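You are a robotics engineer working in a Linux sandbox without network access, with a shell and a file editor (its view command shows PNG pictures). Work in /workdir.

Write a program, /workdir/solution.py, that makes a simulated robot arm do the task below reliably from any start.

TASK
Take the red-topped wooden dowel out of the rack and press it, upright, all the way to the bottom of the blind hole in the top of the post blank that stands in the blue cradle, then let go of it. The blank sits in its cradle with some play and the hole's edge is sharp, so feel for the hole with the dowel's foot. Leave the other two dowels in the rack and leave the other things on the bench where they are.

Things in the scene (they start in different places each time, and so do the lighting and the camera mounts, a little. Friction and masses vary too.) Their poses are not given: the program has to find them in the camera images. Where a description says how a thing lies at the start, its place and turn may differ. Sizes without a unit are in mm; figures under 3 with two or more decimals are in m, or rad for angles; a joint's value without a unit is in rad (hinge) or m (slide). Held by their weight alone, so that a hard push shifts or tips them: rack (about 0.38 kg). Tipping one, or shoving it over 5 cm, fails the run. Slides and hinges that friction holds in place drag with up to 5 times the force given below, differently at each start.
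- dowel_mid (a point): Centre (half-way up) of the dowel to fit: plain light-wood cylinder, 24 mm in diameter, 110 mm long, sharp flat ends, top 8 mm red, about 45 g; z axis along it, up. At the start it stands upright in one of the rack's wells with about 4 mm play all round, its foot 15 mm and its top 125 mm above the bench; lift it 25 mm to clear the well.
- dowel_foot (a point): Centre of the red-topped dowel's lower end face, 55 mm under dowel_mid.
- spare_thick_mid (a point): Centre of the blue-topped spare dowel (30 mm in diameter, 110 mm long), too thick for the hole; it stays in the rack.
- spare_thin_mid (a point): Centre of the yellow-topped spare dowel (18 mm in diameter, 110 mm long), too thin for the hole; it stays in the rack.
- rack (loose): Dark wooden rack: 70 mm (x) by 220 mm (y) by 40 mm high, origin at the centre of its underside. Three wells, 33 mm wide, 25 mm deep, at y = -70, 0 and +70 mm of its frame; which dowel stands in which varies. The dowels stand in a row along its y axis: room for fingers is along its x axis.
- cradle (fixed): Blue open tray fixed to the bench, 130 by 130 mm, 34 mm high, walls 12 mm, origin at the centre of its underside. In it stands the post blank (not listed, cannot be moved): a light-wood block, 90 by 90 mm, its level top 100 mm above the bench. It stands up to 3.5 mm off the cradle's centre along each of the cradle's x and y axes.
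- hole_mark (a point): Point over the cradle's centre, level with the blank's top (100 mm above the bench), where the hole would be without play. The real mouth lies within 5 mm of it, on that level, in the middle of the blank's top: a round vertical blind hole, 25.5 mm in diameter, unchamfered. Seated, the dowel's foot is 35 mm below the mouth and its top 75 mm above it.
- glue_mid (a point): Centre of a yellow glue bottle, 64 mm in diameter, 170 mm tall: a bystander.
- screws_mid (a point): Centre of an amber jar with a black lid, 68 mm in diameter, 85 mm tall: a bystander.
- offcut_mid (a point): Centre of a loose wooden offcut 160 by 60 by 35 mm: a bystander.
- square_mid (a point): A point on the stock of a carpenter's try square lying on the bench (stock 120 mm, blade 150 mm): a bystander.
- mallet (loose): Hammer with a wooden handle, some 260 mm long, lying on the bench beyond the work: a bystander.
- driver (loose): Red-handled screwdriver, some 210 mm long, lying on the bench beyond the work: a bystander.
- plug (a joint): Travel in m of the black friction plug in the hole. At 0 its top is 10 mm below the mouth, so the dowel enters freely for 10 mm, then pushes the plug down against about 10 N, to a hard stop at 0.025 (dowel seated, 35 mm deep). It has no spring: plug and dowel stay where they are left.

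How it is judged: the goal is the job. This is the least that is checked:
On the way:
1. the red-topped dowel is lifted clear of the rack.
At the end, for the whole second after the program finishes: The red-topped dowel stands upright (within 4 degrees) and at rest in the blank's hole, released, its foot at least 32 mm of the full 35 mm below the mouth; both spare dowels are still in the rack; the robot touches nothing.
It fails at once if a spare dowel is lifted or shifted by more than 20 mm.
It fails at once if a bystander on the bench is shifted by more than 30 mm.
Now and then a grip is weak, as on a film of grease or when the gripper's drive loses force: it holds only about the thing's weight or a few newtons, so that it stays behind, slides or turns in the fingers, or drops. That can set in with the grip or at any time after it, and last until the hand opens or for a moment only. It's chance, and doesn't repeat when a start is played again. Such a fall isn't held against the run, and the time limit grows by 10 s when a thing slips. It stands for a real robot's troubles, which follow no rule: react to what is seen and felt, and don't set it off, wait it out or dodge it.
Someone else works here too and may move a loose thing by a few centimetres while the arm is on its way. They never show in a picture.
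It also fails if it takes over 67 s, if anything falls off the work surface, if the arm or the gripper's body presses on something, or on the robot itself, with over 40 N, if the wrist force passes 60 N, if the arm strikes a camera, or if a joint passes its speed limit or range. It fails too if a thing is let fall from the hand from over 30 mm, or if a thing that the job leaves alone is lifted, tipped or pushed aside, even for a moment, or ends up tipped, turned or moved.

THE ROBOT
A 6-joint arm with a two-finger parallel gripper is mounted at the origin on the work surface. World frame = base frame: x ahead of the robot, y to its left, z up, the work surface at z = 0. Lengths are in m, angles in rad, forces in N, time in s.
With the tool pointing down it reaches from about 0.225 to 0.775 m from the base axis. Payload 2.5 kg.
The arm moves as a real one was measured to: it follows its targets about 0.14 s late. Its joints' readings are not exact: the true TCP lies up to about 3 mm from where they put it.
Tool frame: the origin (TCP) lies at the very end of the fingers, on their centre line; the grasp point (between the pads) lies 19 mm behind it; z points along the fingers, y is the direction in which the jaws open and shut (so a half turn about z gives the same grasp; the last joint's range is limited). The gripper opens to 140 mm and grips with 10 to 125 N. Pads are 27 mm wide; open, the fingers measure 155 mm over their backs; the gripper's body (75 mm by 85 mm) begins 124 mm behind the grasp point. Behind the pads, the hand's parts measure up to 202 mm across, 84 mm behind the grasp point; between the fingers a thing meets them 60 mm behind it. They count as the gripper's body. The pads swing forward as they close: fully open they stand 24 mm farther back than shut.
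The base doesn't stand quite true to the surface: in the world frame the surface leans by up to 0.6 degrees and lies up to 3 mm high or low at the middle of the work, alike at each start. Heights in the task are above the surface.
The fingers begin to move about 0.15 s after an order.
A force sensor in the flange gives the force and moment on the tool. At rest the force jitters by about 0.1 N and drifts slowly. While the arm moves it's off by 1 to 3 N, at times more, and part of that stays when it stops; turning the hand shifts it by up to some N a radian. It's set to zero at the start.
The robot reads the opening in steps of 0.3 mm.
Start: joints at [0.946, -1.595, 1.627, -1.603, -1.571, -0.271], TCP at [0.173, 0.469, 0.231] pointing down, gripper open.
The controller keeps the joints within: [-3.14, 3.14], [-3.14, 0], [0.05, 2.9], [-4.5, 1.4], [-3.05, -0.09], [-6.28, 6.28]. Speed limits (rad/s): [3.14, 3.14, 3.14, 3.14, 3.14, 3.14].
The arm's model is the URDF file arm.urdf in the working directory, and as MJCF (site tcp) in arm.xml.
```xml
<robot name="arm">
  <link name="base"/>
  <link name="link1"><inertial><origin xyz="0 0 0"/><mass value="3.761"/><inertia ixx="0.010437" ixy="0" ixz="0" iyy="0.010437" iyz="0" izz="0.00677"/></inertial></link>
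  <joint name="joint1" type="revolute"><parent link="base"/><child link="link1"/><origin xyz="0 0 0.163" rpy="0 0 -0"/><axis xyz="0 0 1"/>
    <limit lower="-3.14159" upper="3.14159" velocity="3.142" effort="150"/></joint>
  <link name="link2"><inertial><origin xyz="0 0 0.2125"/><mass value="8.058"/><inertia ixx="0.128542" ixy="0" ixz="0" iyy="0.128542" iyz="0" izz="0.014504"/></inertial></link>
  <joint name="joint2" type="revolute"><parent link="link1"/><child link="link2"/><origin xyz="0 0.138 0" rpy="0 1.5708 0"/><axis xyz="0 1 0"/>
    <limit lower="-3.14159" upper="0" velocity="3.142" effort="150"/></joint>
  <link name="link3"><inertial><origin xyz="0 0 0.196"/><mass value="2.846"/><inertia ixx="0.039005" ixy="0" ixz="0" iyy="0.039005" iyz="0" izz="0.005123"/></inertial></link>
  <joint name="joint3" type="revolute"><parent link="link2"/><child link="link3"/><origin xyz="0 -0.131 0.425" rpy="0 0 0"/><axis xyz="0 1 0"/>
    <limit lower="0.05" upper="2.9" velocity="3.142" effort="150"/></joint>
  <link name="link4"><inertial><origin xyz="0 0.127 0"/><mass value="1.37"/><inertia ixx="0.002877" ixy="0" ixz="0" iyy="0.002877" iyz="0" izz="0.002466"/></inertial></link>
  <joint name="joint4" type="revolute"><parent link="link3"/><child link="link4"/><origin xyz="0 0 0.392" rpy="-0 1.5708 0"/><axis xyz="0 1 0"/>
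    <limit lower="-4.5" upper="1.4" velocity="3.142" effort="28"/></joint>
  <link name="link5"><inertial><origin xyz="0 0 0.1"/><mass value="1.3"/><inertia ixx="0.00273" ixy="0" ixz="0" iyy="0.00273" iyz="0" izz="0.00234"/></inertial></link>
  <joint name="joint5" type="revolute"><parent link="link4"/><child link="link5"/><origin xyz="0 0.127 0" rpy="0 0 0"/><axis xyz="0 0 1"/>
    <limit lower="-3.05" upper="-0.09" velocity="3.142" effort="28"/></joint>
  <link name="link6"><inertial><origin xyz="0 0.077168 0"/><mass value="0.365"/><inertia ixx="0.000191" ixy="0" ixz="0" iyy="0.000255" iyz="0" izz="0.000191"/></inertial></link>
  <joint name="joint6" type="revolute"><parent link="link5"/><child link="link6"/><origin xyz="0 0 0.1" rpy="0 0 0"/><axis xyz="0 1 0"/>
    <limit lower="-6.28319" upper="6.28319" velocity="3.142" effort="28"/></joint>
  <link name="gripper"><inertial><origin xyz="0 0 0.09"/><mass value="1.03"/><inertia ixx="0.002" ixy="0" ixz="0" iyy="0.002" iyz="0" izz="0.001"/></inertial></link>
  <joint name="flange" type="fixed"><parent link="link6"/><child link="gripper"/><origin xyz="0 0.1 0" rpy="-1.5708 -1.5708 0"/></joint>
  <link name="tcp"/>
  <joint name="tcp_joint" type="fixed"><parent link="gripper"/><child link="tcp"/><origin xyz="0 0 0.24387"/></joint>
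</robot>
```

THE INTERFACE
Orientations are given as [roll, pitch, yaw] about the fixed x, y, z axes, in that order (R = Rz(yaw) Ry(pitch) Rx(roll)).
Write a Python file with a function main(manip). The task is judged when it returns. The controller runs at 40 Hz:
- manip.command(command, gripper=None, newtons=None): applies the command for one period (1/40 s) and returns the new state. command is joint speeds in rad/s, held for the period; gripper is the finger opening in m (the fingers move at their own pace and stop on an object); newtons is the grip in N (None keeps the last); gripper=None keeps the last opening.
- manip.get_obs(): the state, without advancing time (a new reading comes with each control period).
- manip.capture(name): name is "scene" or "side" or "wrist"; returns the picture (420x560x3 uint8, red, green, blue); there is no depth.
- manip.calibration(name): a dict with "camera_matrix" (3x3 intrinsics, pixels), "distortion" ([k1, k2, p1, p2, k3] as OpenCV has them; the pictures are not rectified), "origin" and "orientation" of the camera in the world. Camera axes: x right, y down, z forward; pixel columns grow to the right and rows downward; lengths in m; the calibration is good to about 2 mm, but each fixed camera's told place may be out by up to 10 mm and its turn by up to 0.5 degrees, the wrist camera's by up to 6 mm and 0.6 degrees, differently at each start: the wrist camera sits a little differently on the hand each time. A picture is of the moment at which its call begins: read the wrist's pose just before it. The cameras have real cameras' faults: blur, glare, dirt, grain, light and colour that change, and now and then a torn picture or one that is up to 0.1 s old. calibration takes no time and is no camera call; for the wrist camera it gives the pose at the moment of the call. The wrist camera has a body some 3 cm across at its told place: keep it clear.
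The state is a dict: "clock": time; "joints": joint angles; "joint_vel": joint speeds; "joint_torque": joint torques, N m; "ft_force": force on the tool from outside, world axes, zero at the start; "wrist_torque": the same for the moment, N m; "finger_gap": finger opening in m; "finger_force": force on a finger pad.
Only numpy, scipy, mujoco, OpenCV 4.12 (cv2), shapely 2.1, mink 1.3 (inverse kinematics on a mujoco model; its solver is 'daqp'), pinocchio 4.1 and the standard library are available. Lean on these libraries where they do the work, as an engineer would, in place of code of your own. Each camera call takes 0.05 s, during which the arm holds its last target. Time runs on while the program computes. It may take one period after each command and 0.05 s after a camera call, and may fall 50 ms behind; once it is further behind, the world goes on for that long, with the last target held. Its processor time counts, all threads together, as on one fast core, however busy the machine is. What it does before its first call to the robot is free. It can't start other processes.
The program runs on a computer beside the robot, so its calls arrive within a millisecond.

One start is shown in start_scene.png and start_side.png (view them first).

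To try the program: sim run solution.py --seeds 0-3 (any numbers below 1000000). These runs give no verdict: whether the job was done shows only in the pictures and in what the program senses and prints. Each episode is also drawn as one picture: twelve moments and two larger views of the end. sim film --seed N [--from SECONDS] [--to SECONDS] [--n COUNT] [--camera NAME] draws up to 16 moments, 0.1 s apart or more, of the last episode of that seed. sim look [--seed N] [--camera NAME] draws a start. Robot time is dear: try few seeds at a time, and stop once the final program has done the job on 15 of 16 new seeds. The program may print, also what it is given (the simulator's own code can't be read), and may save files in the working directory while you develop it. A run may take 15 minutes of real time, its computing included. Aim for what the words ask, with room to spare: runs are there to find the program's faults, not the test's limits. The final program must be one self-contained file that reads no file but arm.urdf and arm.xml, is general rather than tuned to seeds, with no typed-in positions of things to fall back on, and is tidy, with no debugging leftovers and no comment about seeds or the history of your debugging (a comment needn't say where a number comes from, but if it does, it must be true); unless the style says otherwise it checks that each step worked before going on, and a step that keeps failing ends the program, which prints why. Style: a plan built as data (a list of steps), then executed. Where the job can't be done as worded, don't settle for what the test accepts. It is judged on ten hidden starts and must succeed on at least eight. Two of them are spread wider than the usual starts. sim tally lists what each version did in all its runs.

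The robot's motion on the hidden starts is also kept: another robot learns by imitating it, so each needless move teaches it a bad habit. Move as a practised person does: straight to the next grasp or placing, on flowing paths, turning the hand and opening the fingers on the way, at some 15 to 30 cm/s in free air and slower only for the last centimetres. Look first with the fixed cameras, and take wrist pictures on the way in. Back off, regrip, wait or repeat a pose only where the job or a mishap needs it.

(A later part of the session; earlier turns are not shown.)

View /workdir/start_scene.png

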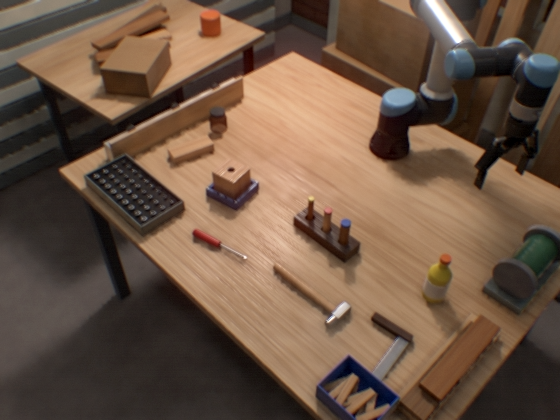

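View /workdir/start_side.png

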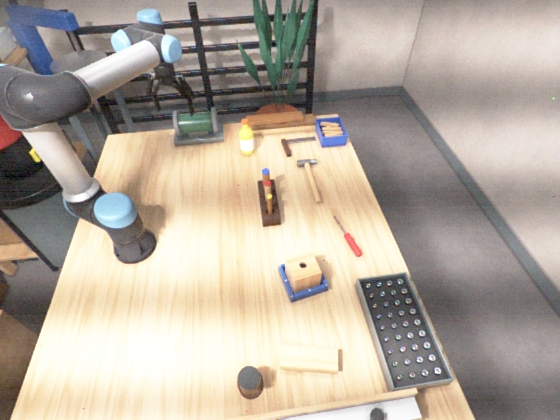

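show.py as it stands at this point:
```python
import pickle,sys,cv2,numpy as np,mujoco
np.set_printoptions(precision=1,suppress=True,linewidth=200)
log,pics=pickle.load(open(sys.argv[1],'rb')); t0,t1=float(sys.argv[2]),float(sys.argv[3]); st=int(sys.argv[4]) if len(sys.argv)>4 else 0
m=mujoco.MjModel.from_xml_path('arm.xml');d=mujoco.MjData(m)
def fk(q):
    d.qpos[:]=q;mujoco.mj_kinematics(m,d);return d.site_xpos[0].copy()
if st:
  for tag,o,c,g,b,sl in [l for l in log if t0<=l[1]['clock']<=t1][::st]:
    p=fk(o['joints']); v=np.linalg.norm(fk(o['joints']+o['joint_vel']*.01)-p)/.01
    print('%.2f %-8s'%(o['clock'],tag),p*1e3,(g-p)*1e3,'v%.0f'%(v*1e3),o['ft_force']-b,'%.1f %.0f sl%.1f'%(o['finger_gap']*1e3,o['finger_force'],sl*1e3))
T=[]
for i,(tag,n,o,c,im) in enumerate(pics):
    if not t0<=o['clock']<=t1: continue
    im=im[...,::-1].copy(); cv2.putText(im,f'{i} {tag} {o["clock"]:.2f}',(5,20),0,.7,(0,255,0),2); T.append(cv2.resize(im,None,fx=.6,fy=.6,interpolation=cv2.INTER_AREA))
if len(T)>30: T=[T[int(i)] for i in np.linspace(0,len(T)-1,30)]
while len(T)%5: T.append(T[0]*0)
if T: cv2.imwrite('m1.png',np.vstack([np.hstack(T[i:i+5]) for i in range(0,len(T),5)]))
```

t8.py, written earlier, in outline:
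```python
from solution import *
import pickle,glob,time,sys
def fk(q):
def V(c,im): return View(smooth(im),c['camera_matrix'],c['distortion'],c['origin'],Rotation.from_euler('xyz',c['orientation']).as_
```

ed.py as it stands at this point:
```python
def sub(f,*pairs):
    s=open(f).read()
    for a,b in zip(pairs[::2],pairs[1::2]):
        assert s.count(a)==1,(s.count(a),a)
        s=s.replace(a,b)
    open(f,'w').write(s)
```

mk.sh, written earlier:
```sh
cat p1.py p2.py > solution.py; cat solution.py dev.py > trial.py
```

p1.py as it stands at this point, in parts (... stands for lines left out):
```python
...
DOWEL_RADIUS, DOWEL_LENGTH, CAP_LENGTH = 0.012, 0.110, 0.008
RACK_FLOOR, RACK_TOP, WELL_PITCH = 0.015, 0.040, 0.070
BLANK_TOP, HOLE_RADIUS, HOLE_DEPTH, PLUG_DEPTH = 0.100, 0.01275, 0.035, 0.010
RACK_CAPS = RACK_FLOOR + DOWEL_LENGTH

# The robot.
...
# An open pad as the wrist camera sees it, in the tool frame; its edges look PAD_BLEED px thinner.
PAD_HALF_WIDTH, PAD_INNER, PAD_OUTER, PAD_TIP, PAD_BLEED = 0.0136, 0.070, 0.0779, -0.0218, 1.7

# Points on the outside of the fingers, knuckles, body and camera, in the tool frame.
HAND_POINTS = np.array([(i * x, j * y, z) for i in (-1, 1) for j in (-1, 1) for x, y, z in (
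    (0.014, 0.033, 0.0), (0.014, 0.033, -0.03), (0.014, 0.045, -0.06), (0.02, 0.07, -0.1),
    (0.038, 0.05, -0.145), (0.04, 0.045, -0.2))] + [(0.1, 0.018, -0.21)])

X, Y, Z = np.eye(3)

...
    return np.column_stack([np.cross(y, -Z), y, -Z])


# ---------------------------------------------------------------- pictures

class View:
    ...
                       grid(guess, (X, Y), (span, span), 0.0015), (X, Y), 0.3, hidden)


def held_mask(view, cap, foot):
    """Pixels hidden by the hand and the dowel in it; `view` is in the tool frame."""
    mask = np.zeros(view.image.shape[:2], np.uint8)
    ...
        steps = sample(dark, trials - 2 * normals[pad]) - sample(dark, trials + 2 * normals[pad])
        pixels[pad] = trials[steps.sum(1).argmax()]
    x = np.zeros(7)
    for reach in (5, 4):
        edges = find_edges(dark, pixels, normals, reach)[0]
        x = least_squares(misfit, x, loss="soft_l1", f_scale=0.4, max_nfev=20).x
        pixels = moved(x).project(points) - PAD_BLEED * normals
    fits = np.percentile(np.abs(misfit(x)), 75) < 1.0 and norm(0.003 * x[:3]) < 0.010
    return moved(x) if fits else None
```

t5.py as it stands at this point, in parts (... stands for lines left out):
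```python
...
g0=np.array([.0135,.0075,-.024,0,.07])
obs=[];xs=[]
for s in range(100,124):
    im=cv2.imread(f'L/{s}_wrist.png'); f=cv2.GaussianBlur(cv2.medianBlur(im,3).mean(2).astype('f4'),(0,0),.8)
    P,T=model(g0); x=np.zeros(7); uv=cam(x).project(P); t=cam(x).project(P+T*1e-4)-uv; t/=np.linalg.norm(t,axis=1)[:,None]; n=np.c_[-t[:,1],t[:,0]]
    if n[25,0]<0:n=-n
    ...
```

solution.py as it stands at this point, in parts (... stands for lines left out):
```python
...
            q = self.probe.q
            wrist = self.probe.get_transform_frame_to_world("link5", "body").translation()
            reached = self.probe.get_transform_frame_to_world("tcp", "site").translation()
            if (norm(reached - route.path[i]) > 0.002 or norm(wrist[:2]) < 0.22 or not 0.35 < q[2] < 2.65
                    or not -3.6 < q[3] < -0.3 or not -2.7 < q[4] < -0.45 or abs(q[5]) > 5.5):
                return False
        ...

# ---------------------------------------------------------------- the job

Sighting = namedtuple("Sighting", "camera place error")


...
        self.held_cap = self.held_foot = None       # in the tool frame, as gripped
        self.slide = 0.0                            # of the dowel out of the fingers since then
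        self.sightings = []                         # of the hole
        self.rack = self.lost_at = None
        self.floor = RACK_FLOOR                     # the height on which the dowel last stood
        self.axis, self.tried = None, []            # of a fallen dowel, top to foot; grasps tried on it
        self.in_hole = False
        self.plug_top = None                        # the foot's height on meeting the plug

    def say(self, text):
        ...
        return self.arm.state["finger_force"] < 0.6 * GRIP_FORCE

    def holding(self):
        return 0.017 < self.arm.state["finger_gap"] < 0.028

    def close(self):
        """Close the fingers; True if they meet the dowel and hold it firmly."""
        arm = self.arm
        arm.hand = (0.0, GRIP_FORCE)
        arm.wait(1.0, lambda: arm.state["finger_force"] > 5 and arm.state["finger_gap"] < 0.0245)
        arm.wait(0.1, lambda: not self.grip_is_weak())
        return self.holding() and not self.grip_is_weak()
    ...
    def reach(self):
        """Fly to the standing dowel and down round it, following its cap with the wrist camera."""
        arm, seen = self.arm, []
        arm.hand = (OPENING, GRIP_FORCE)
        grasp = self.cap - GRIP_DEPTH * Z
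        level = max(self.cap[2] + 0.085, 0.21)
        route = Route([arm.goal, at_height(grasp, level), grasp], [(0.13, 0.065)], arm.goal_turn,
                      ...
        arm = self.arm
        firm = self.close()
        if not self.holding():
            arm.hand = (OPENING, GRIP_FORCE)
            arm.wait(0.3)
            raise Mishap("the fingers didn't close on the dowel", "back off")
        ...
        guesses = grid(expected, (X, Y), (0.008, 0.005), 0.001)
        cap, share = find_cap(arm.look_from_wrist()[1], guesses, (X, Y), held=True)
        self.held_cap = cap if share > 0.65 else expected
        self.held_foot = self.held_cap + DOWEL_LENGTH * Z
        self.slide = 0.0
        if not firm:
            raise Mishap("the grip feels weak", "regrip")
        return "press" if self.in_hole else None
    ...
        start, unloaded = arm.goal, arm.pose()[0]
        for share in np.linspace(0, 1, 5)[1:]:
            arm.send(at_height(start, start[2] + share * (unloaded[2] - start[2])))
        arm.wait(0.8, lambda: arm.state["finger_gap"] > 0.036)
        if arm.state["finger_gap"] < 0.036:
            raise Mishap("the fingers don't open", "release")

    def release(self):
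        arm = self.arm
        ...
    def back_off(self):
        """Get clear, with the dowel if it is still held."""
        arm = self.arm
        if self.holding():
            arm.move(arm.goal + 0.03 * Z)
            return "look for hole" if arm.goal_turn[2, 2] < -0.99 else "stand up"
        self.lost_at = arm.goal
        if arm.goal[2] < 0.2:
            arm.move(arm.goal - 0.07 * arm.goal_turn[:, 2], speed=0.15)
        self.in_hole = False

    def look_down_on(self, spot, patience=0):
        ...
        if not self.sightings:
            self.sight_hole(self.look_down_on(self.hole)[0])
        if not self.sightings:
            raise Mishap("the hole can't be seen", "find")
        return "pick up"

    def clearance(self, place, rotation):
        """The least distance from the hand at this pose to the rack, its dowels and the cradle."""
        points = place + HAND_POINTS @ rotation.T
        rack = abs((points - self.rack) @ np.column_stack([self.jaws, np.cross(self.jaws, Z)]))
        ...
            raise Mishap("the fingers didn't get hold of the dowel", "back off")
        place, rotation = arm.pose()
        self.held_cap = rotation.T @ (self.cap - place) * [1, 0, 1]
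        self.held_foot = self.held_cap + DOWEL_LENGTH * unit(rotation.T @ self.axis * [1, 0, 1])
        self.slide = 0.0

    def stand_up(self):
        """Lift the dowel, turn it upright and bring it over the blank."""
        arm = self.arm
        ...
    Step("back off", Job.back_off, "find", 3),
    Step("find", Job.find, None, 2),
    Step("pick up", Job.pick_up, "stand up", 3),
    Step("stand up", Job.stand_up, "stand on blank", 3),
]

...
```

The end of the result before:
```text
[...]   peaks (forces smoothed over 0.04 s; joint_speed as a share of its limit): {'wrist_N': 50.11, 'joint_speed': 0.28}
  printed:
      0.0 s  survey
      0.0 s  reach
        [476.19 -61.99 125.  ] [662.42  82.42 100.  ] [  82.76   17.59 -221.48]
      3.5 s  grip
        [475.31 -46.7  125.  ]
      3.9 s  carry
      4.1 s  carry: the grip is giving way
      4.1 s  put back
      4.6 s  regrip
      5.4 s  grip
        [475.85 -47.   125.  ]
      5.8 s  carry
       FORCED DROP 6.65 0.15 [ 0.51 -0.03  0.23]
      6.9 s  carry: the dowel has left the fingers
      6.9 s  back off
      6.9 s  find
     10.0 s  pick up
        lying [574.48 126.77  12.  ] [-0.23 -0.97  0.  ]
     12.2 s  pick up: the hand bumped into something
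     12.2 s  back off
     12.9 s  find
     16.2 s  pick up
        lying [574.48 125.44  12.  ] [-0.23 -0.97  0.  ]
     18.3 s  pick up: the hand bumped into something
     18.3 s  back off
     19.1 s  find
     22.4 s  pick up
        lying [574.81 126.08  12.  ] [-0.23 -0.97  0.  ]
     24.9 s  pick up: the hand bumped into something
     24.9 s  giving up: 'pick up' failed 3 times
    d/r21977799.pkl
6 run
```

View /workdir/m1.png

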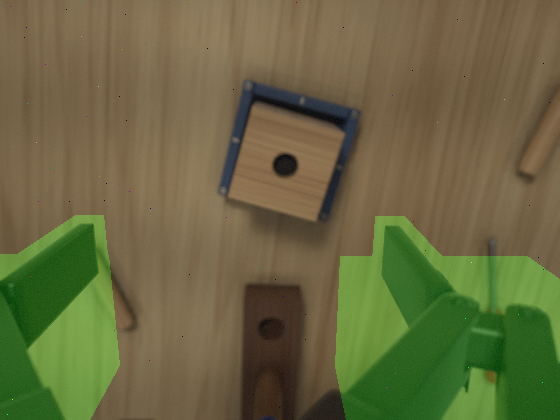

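```bash
cd /workdir; python show.py d/r21977799.pkl 11.9 12.4 2; python - <<'E'
from t8 import *
log,pics=pickle.load(open('d/r21977799.pkl','rb'))
A=[p[4] for p in pics if p[0]=='find'][0]
log,pics=pickle.load(open('d/r21969497.pkl','rb'))
B=pics[0][4]; B=(B*(255/np.percentile(B,99))).clip(0,255).astype('u1')
cv2.imwrite('m1.png',np.hstack([A[...,::-1],B[...,::-1],cv2.imread('L/109_wrist.png')]))
E
```

View /workdir/m1.png

```text
11.90 pick up  [564.9  85.7  49.8] [-0.6 -2.6 -7.2] v61 [-0.3 -0.3 -0.1] 48.1 0 sl4.3
11.95 pick up  [564.6  84.7  47. ] [-0.6 -2.6 -7.2] v59 [-0.2 -0.5  0.5] 48.1 0 sl4.3
12.00 pick up  [564.4  83.7  44.2] [-0.6 -2.6 -7.2] v59 [-0.   0.1  0.2] 48.1 0 sl4.3
12.05 pick up  [564.2  82.7  41.4] [-0.6 -2.6 -7.2] v61 [0.2 0.  0.8] 48.1 0 sl4.3
12.10 pick up  [563.9  81.7  38.6] [-0.6 -2.6 -7.2] v59 [ 0.  -0.1  0.5] 48.1 0 sl4.3
12.15 pick up  [564.   80.8  36. ] [-0.9 -2.6 -7.5] v31 [-3.7  9.5 29.2] 48.1 15 sl4.3
12.20 back off [564.8  80.5  35.3] [-1.   1.1  2.9] v5 [-15.9  16.5  52.5] 48.1 27 sl4.3
12.25 back off [564.3  81.   36.4] [-0.4  1.3  3.9] v22 [-7.5  5.9 17.4] 48.1 9 sl4.3
12.30 back off [563.9  81.4  37.5] [0.4 2.2 6.5] v27 [ 0.3 -0.4 -1.1] 48.1 0 sl4.3
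12.35 back off [563.8  82.   39.5] [0.9 3.4 9.9] v55 [-0.3 -0.5 -1. ] 48.1 0 sl4.3
12.40 back off [564.   83.2  42.8] [ 1.2  4.7 13.4] v86 [ 0.2 -0.3 -1.3] 48.1 0 sl4.3
```

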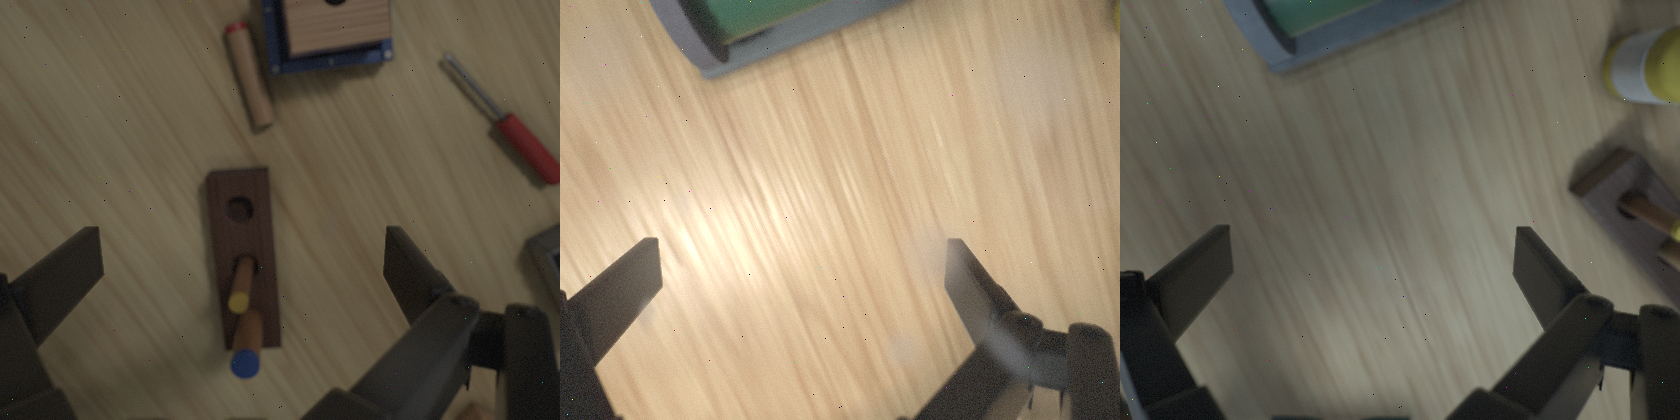

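```bash
cd /workdir; python - <<'E'
from ed import sub
sub('p1.py','''    for reach in (5, 4):
        edges = find_edges(dark, pixels, normals, reach)[0]
        x = least_squares(misfit, x, loss="soft_l1", f_scale=0.4, max_nfev=20).x
''','''    for tolerance in (5.0, 0.4):
        edges = find_edges(dark, pixels, normals, 4)[0]
        x = least_squares(misfit, x, loss="soft_l1", f_scale=tolerance, max_nfev=20).x
''','''def held_mask(''','''def find_cradle(view, hole):
    """The cradle's x axis, by where its blue walls show; None if they aren't in the picture."""
    r, g, b = linear_colours(view.image)
    blue = np.maximum(b - np.maximum(r, g), 0)
    axes = ring(120)[:30]
    wall = np.linspace(-0.058, 0.058, 21)[:, None]
    scores = [sum(sample(blue, view.project(at_height(hole, CRADLE_TOP) + side * 0.058 * a + wall * b)).mean()
                  for side in (-1, 1) for a, b in ((x, np.cross(Z, x)), (np.cross(Z, x), x))) for x in axes]
    return axes[np.argmax(scores)] if max(scores) > 0.05 else None


def held_mask(''','RACK_CAPS = ','CRADLE_TOP = 0.034\nRACK_CAPS = ',
'''HAND_POINTS = np.array([(i * x, j * y, z) for i in (-1, 1) for j in (-1, 1) for x, y, z in (
    (0.014, 0.033, 0.0), (0.014, 0.033, -0.03), (0.014, 0.045, -0.06), (0.02, 0.07, -0.1),
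    (0.038, 0.05, -0.145), (0.04, 0.045, -0.2))] + [(0.1, 0.018, -0.21)])
''','')
sub('p1.py','''# Points on the outside of the fingers, knuckles, body and camera, in the tool frame.

''','','''# ---------------------------------------------------------------- pictures''','''def hand_points(opening):
    """Points on the outside of the fingers, knuckles, body and camera, in the tool frame."""
    back = opening / 2 + 0.008
    outline = [(0.014, back, 0.0), (0.014, back, -0.03), (0.014, back + 0.012, -0.06),
               (0.02, back + 0.035, -0.1), (0.038, 0.05, -0.145), (0.04, 0.045, -0.2)]
    return np.array([(i * x, j * y, z) for x, y, z in outline for i in (-1, 1) for j in (-1, 1)]
                    + [(0.1, 0.018, -0.21)])


# ---------------------------------------------------------------- pictures''')
s=open('p2.py').read()
a=s.index("    def clearance(self"); b=s.index("    def stand_up")
s=s[:a]+'''    def clearance(self, points):
        """The least distance from `points` to the rack, its dowels, the cradle and the blank."""
        boxes = [(self.rack, self.jaws, 0.035, 0.110, RACK_TOP), (self.rack, self.jaws, 0.018, 0.088, RACK_CAPS),
                 (self.hole, self.cradle, 0.068, 0.068, CRADLE_TOP), (self.hole, self.cradle, 0.045, 0.045, BLANK_TOP)]
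        return min((abs((points - at_height(centre, 0.0)) @ np.column_stack([x, np.cross(Z, x), Z])) - size)
                   .max(1).min() for centre, x, *size in boxes)

    def fallen_grasps(self):
        """Ways to grasp the fallen dowel, best first.

        With the hand leaning towards its top it can be stood up at once. Where there is no room
        for that, an upright hand takes it crosswise or by its ends, to lay it somewhere better.
        """
        level = unit(at_height(self.axis, 0.0))
        across = np.cross(Z, level)
        ways = [(np.radians(lean), along, 0.0, False) for lean in (35, 20, 50) for along in (0.04, 0.025, 0.06)]
        ways += [(0.0, along, 0.0, False) for along in (0.055, 0.025, 0.085)]
        ways += [(0.0, 0.055, aside, True) for aside in (0.0, -0.006, 0.006)]
        grasps = []
        for way, flip in itertools.product(ways, (1, -1)):
            lean, along, aside, endwise = way
            y, z = flip * (level if endwise else across), np.sin(lean) * level - np.cos(lean) * Z
            rotation, opening = np.column_stack([np.cross(y, z), y, z]), 0.132 if endwise else 0.044
            lowest = 0.016 if endwise else 0.002 - PAD_HALF_WIDTH * np.sin(lean)    # wide pads stand back
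            place = self.cap + along * self.axis + aside * across - (DOWEL_RADIUS + lowest) * Z
            room = self.clearance(place + hand_points(opening) @ rotation.T)
            if room > 0 and way not in self.tried and (not lean or z @ self.axis > 0.25):
                spin = Rotation.from_matrix(rotation @ self.arm.goal_turn.T).magnitude()
                merit = (min(room, 0.01) / 0.002 - 4 * abs(lean - 0.61) - 30 * abs(along - 0.04)
                         - 0.3 * spin - endwise)
                grasps.append((merit, way, Grasp(place, rotation, opening, bool(lean))))
        return [(way, grasp) for _, way, grasp in sorted(grasps, key=lambda g: -g[0])]

    def pick_up(self):
        arm = self.arm
        for way, (place, rotation, opening, leaning) in self.fallen_grasps():
            if arm.can_reach([place - 0.15 * rotation[:, 2], place], rotation):
                self.tried.append(way)
                break
        else:
            raise Mishap("there is no way to grasp the fallen dowel", "find")
        arm.hand = (opening, GRIP_FORCE)
        near = place + 0.012 * Z
        above = near + rotation[:, 2] * (0.21 - near[2]) / rotation[2, 2]
        turned_by = 1 - 0.14 / (norm(above - arm.goal) + norm(near - above))
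        arm.follow(Route([arm.goal, above, near], [(0.06, 0.05)], arm.goal_turn, rotation,
                         landing=(0.045, 0.035), turning=(0.0, turned_by)))
        arm.wait(0.1)
        arm.tare()
        while arm.force[2] < 2.5 and arm.pose()[0][2] > place[2]:
            arm.lean(TOUCH_FORCE, 0.02)
        if arm.pose()[0][2] > place[2] + 0.011:
            raise Mishap("something is in the fingers' way", "back off")
        self.width = DOWEL_LENGTH if opening > DOWEL_LENGTH else 2 * DOWEL_RADIUS
        swing = 0.008 if opening > DOWEL_LENGTH else 0.001      # of the pads, forward, as they close
        arm.send(at_height(arm.goal, arm.pose()[0][2] + swing + 0.0015))
        if not self.close():
            arm.hand = (opening, GRIP_FORCE)
            arm.wait(0.4)
            raise Mishap("the fingers didn't get hold of the dowel", "back off")
        if not leaning:
            return "lay out"
        place, rotation = arm.pose()
        self.held_cap = rotation.T @ (self.cap - place) * [1, 0, 1]
        self.held_foot = self.held_cap + DOWEL_LENGTH * unit(rotation.T @ self.axis * [1, 0, 1])
        self.slide = 0.0

    def lay_out(self):
        """Lay the dowel on the clearest bench in front of the robot, its top pointing away from the base."""
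        arm = self.arm
        spots = grid(0.41 * X, (X, Y), (0.08, 0.24), 0.04)
        spot = max(spots, key=lambda s: min(self.clearance(s + 0.07 * ring(12)), 0.09) - 0.05 * norm(s - arm.goal))
        yaw = np.arctan2(np.cross(self.axis, -spot)[2], self.axis @ -spot)
        rotation = turn(np.sign(yaw) * max(abs(yaw) - np.pi / 2, 0.0) * Z) @ arm.goal_turn
        end = at_height(spot, arm.goal[2] - (self.cap + 0.055 * self.axis)[2] + DOWEL_RADIUS)
        arm.follow(Route([arm.goal, at_height(arm.goal, 0.17), at_height(end, 0.17), end + 0.012 * Z],
                         [(0.03, 0.03), (0.03, 0.03)], arm.goal_turn, rotation, landing=(0.02, 0.04),
                         turning=(0.25, 0.8)), check=self.check_held)
        arm.wait(0.1)
        arm.tare()
        while arm.force[2] < 2.0 and arm.goal[2] > end[2] - 0.01:
            arm.lean(TOUCH_FORCE, 0.02)
        self.let_go()
        self.lost_at, self.tried = spot, []

'''+s[b:]
open('p2.py','w').write(s)
sub('p2.py','''Sighting = named''','''Grasp = namedtuple("Grasp", "place rotation opening leaning")
Sighting = named''','''    Step("stand up"''','''    Step("lay out", Job.lay_out, "find", 2),
    Step("stand up"''','return 0.017 < self.arm.state["finger_gap"] < 0.028','return -0.007 < self.arm.state["finger_gap"] - self.width < 0.004',
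'''arm.state["finger_gap"] < 0.0245)''','''arm.state["finger_gap"] < self.width + 0.0005)''',
'''        self.rack = self.lost_at = None
''','''        self.width = 2 * DOWEL_RADIUS               # of the dowel between the pads
        self.rack = self.lost_at = None
        self.cradle = X                             # its x axis; looked for only when it matters
''','''        arm.hand = (OPENING, GRIP_FORCE)
        start, unloaded''','''        arm.hand = (min(self.width + 0.04, 2 * PAD_INNER), GRIP_FORCE)
        start, unloaded''','''        arm.wait(0.8, lambda: arm.state["finger_gap"] > 0.036)
        if arm.state["finger_gap"] < 0.036:
            raise Mishap("the fingers don't open", "release")
''','''        arm.wait(0.8, lambda: arm.state["finger_gap"] > self.width + 0.012)
        if self.holding():
            raise Mishap("the fingers don't open", "release")
        self.width = 2 * DOWEL_RADIUS
''','''        if self.holding():
            arm.move(arm.goal + 0.03 * Z)
            return "look for hole" if arm.goal_turn[2, 2] < -0.99 else "stand up"
        self.lost_at = arm.goal
''','''        if self.holding() and arm.hand[0] == 0:
            arm.move(arm.goal + 0.03 * Z)
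            return self.carrying_on
        self.lost_at, self.width = arm.goal, 2 * DOWEL_RADIUS
''','''        self.in_hole = False
        self.plug_top = None  ''','''        self.carrying_on = None                     # the step to go on with after a bump with the dowel held
        self.in_hole = False
        self.plug_top = None  ''','''        self.held_foot = self.held_cap + DOWEL_LENGTH * Z
        self.slide = 0.0
''','''        self.held_foot = self.held_cap + DOWEL_LENGTH * Z
        self.slide, self.carrying_on = 0.0, "look for hole"
''','''        if not leaning:
            return "lay out"
''','''        self.carrying_on = "stand up" if leaning else "lay out"
''','''[1, 0, 1])
        self.slide = 0.0
''','''[1, 0, 1])
        self.slide = 0.0
        return self.carrying_on
''','''            raise Mishap("the hole can't be seen", "find")
''','''            raise Mishap("the hole can't be seen", "find")
        for view in views:
            x = find_cradle(view, self.hole)
            self.cradle = self.cradle if x is None else x
''','norm(wrist[:2]) < 0.22','norm(wrist[:2]) < 0.2')
E
sh mk.sh; python - <<'E'
from t8 import *
D=pickle.load(open(sorted(glob.glob('d/s*.pkl'))[0],'rb')); c=D['wrist'][0];p,R=fk(D['obs']['joints'])
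ims=[cv2.imread(f'L/{s}_wrist.png')[...,::-1].copy() for s in range(100,124)]+[pickle.load(open(f,'rb'))[1][0][4] for f in sorted(glob.glob('d/r*.pkl'))]
for im in ims:
    v=V(c,im);v=v.posed(R.T@(v.origin-p),R.T@v.rotation);mt=fit_mount(v); print(mt and (mt.origin-v.origin)*1e3,end='')
E
sed -i 's/^DROP=.*/DROP=[.15]/' drop.py; sim run drop.py --seeds 17,21,18 | grep -v -e drawn 
```

```text
[3.1 0.2 0.5][ 2.  -0.1  1.9][-3.   0.9 -5.4][ 1.8 -3.3 -0.5][2.2 1.7 1.2][-1.6 -4.8  1.1][-1.2 -0.7  2.2][-0.9 -2.3 -2.6][ 3.4  0.2 -3.2]None[ 2.8 -0.1  3. ][ 1.  -0.4  0.6][-1.3 -3.1  1.5][-6.  -1.8 -0.5][ 1.1  0.  -3.3][-2.7  0.3 -5.8][-5.3  2.4 -1.1][-2.8 -0.4 -5.4][-1.3  1.  -2.3][ 4.9 -2.6  2.1][-1.8  2.3 -1.7][-4.1 -3.5  2.3][ 1.1 -1.3 -3.2][0.3 1.  2.5][-2.  -0.6 -4.8][ 3.9 -1.4 -0.9][-0.9 -0.5  2.9][-2.  -0.6 -4.8][-0.4 -2.5  4.3][-0.2  1.6  1.7][-4.8 -2.  -2.6][-0.6 -2.8  1.4][0.9 1.8 1.6][ 2.7  3.9 -2.8][ 4.2 -2.3 -2.4][-1.3  5.2  4.1][-0.4 -3.4  2.6][ 2.  -1.4  1.4][-2.5  0.3  4.1][2.7 0.5 3.2][-4.2 -0.2  3.4][-1.3  5.2  4.1][2.7 0.5 3.2][-4.2 -0.2  3.4]None[-4.2 -0.2  3.4][0.8 2.4 0.1][2.7 0.5 3.2]None[-0.7 -0.   3. ][-2.3 -0.3  1.7]seed 17: ran (43.23 s, 0.68 s of it while the program computed)
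  peaks (forces smoothed over 0.04 s; joint_speed as a share of its limit): {'wrist_N': 27.37, 'joint_speed': 0.51}
  printed:
      0.0 s  survey
      0.0 s  reach
        [ 476.59 -128.33  125.  ] [458.48  82.83 100.  ] [  80.88   17.64 -219.8 ]
      3.8 s  grip
        [ 465.95 -127.31  125.  ]
      4.1 s  carry
       FORCED DROP 4.9667 0.15 [ 0.46 -0.1   0.23]
      5.2 s  carry: the dowel has left the fingers
      5.2 s  back off
      5.2 s  find
     12.2 s  pick up
        lying [ 236.6  -134.09   12.  ] [ 0.72 -0.69  0.  ]
     17.5 s  lay out
     21.9 s  find
     25.5 s  pick up
        lying [ 360.69 -193.03   12.  ] [-0.54 -0.84  0.  ]
     30.3 s  stand up
     33.3 s  stand on blank
     34.1 s  regrip
     35.8 s  grip
        [476.34  69.92 210.  ]
     36.2 s  carry
     37.9 s  enter
       aim foot [-2.05 -0.04 67.2 ] cap [ -2.05  -0.04 -42.8 ] hole [453.72  85.31 100.  ] [((-0.3, 1.3), 1.5), ((-0.1, -0.1), 0.7), ((-0.0, -0.2), 0.9), ((0.0, -0.1), 0.6), ((0.1, 0.1), 0.4), ((0.2, 0.1), 0.4), ((-0.1, -0.1), 0.4), ((-0.4, -0.3), 0.7)]
     39.3 s  press
       foot-aim (tool) [ 0.05  0.05 10.34]
     40.7 s  seated: the plug went down 25.0 mm against 13 N
     40.7 s  release
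       foot-aim (tool) [ 0.33  0.3  35.38] [-5.81  0.85 28.89]
     41.9 s  inspect
     41.9 s  done
    d/r22004214.pkl
seed 21: ran (29.31 s, 0.36 s of it while the program computed)
  peaks (forces smoothed over 0.04 s; joint_speed as a share of its limit): {'wrist_N': 24.33, 'joint_speed': 0.52}
  printed:
      0.0 s  survey
      0.0 s  reach
        [476.14 -58.24 125.  ] [662.39  82.39 100.  ] [  82.75   17.61 -221.47]
      3.7 s  grip
        [475.28 -46.67 125.  ]
      4.0 s  carry
       FORCED DROP 4.8917 0.15 [ 0.51 -0.03  0.23]
      5.1 s  carry: the dowel has left the fingers
      5.1 s  back off
      5.1 s  find
     10.0 s  pick up
        lying [671.11 -55.58  12.  ] [-0.99 -0.15  0.  ]
     14.2 s  stand up
     16.9 s  stand on blank
     17.8 s  regrip
     19.9 s  grip
        [647.34  72.76 210.  ]
     20.3 s  carry
     20.5 s  carry: the grip is giving way
     20.5 s  put back
     21.8 s  regrip
     22.3 s  grip
        [647.26  73.41 210.  ]
     22.7 s  carry
     24.6 s  enter
       aim foot [ 1.01  0.87 67.27] cap [ -0.24   0.15 -42.73] hole [664.54  91.24 100.  ] [((1.4, 1.1), 1.5), ((0.3, 0.1), 0.8), ((-0.2, 0.1), 0.9), ((-0.3, 0.1), 0.5), ((0.0, -0.2), 0.4), ((-0.0, -0.1), 0.4), ((0.1, 0.1), 0.4), ((-0.2, 0.7), 1.0)]
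     25.6 s  press
       foot-aim (tool) [ 0.24 -0.05 10.22]
     26.8 s  seated: the plug went down 25.1 mm against 13 N
     26.8 s  release
       foot-aim (tool) [ 0.85 -0.18 35.43] [-4.   -0.93 26.3 ]
     28.0 s  inspect
     28.0 s  done
    d/r22002545.pkl
seed 18: ran (58.92 s, 1.12 s of it while the program computed)
  peaks (forces smoothed over 0.04 s; joint_speed as a share of its limit): {'wrist_N': 23.37, 'joint_speed': 0.4}
  printed:
      0.0 s  survey
      0.0 s  reach
        [486.84 131.09 125.  ] [682.95 -65.   100.  ] None
      3.1 s  grip
        [473.62 114.55 125.  ]
      3.4 s  carry
       FORCED DROP 4.2917 0.15 [0.51 0.09 0.23]
      4.5 s  carry: the dowel has left the fingers
      4.5 s  back off
      4.5 s  find
      7.6 s  pick up
        lying [570.86 -68.53  30.59] [-0.27  0.96  0.  ]
     12.6 s  pick up: the fingers didn't get hold of the dowel
     12.6 s  back off
     13.4 s  find
     16.7 s  pick up
        lying [569.45 -69.95  24.16] [-0.22  0.97  0.  ]
     20.9 s  lay out
     24.1 s  find
     27.6 s  pick up
        lying [ 420.33 -133.2    28.92] [-0.25  0.97  0.  ]
     32.7 s  pick up: the fingers didn't get hold of the dowel
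     32.7 s  back off
     33.4 s  find
     40.1 s  pick up
        lying [ 418.58 -134.16   12.  ] [-0.04  1.    0.  ]
     44.6 s  stand up
     47.5 s  stand on blank
     48.1 s  regrip
     50.1 s  grip
        [710.77 -92.95 210.  ]
     50.5 s  carry
     52.2 s  enter
       aim foot [ 1.47  0.8  67.22] cap [  1.47   0.8  -42.78] hole [679.85 -82.64 100.  ] [((1.6, -0.5), 1.5), ((1.3, 0.9), 1.5), ((-0.1, -0.1), 0.8), ((-0.2, -0.0), 0.9), ((-0.3, 0.2), 0.6), ((-0.1, 0.2), 0.5), ((0.1, -0.0), 0.4), ((0.1, -0.6), 0.6)]
     52.6 s  landed on the rim, feeling for the hole
     55.1 s  press
       foot-aim (tool) [-1.95  0.42 10.37]
     56.3 s  seated: the plug went down 25.0 mm against 11 N
     56.3 s  release
       foot-aim (tool) [-2.19  0.64 35.55] [-5.4   0.88 25.86]
     57.5 s  inspect
     57.5 s  done
    d/r22007781.pkl
3 run
```

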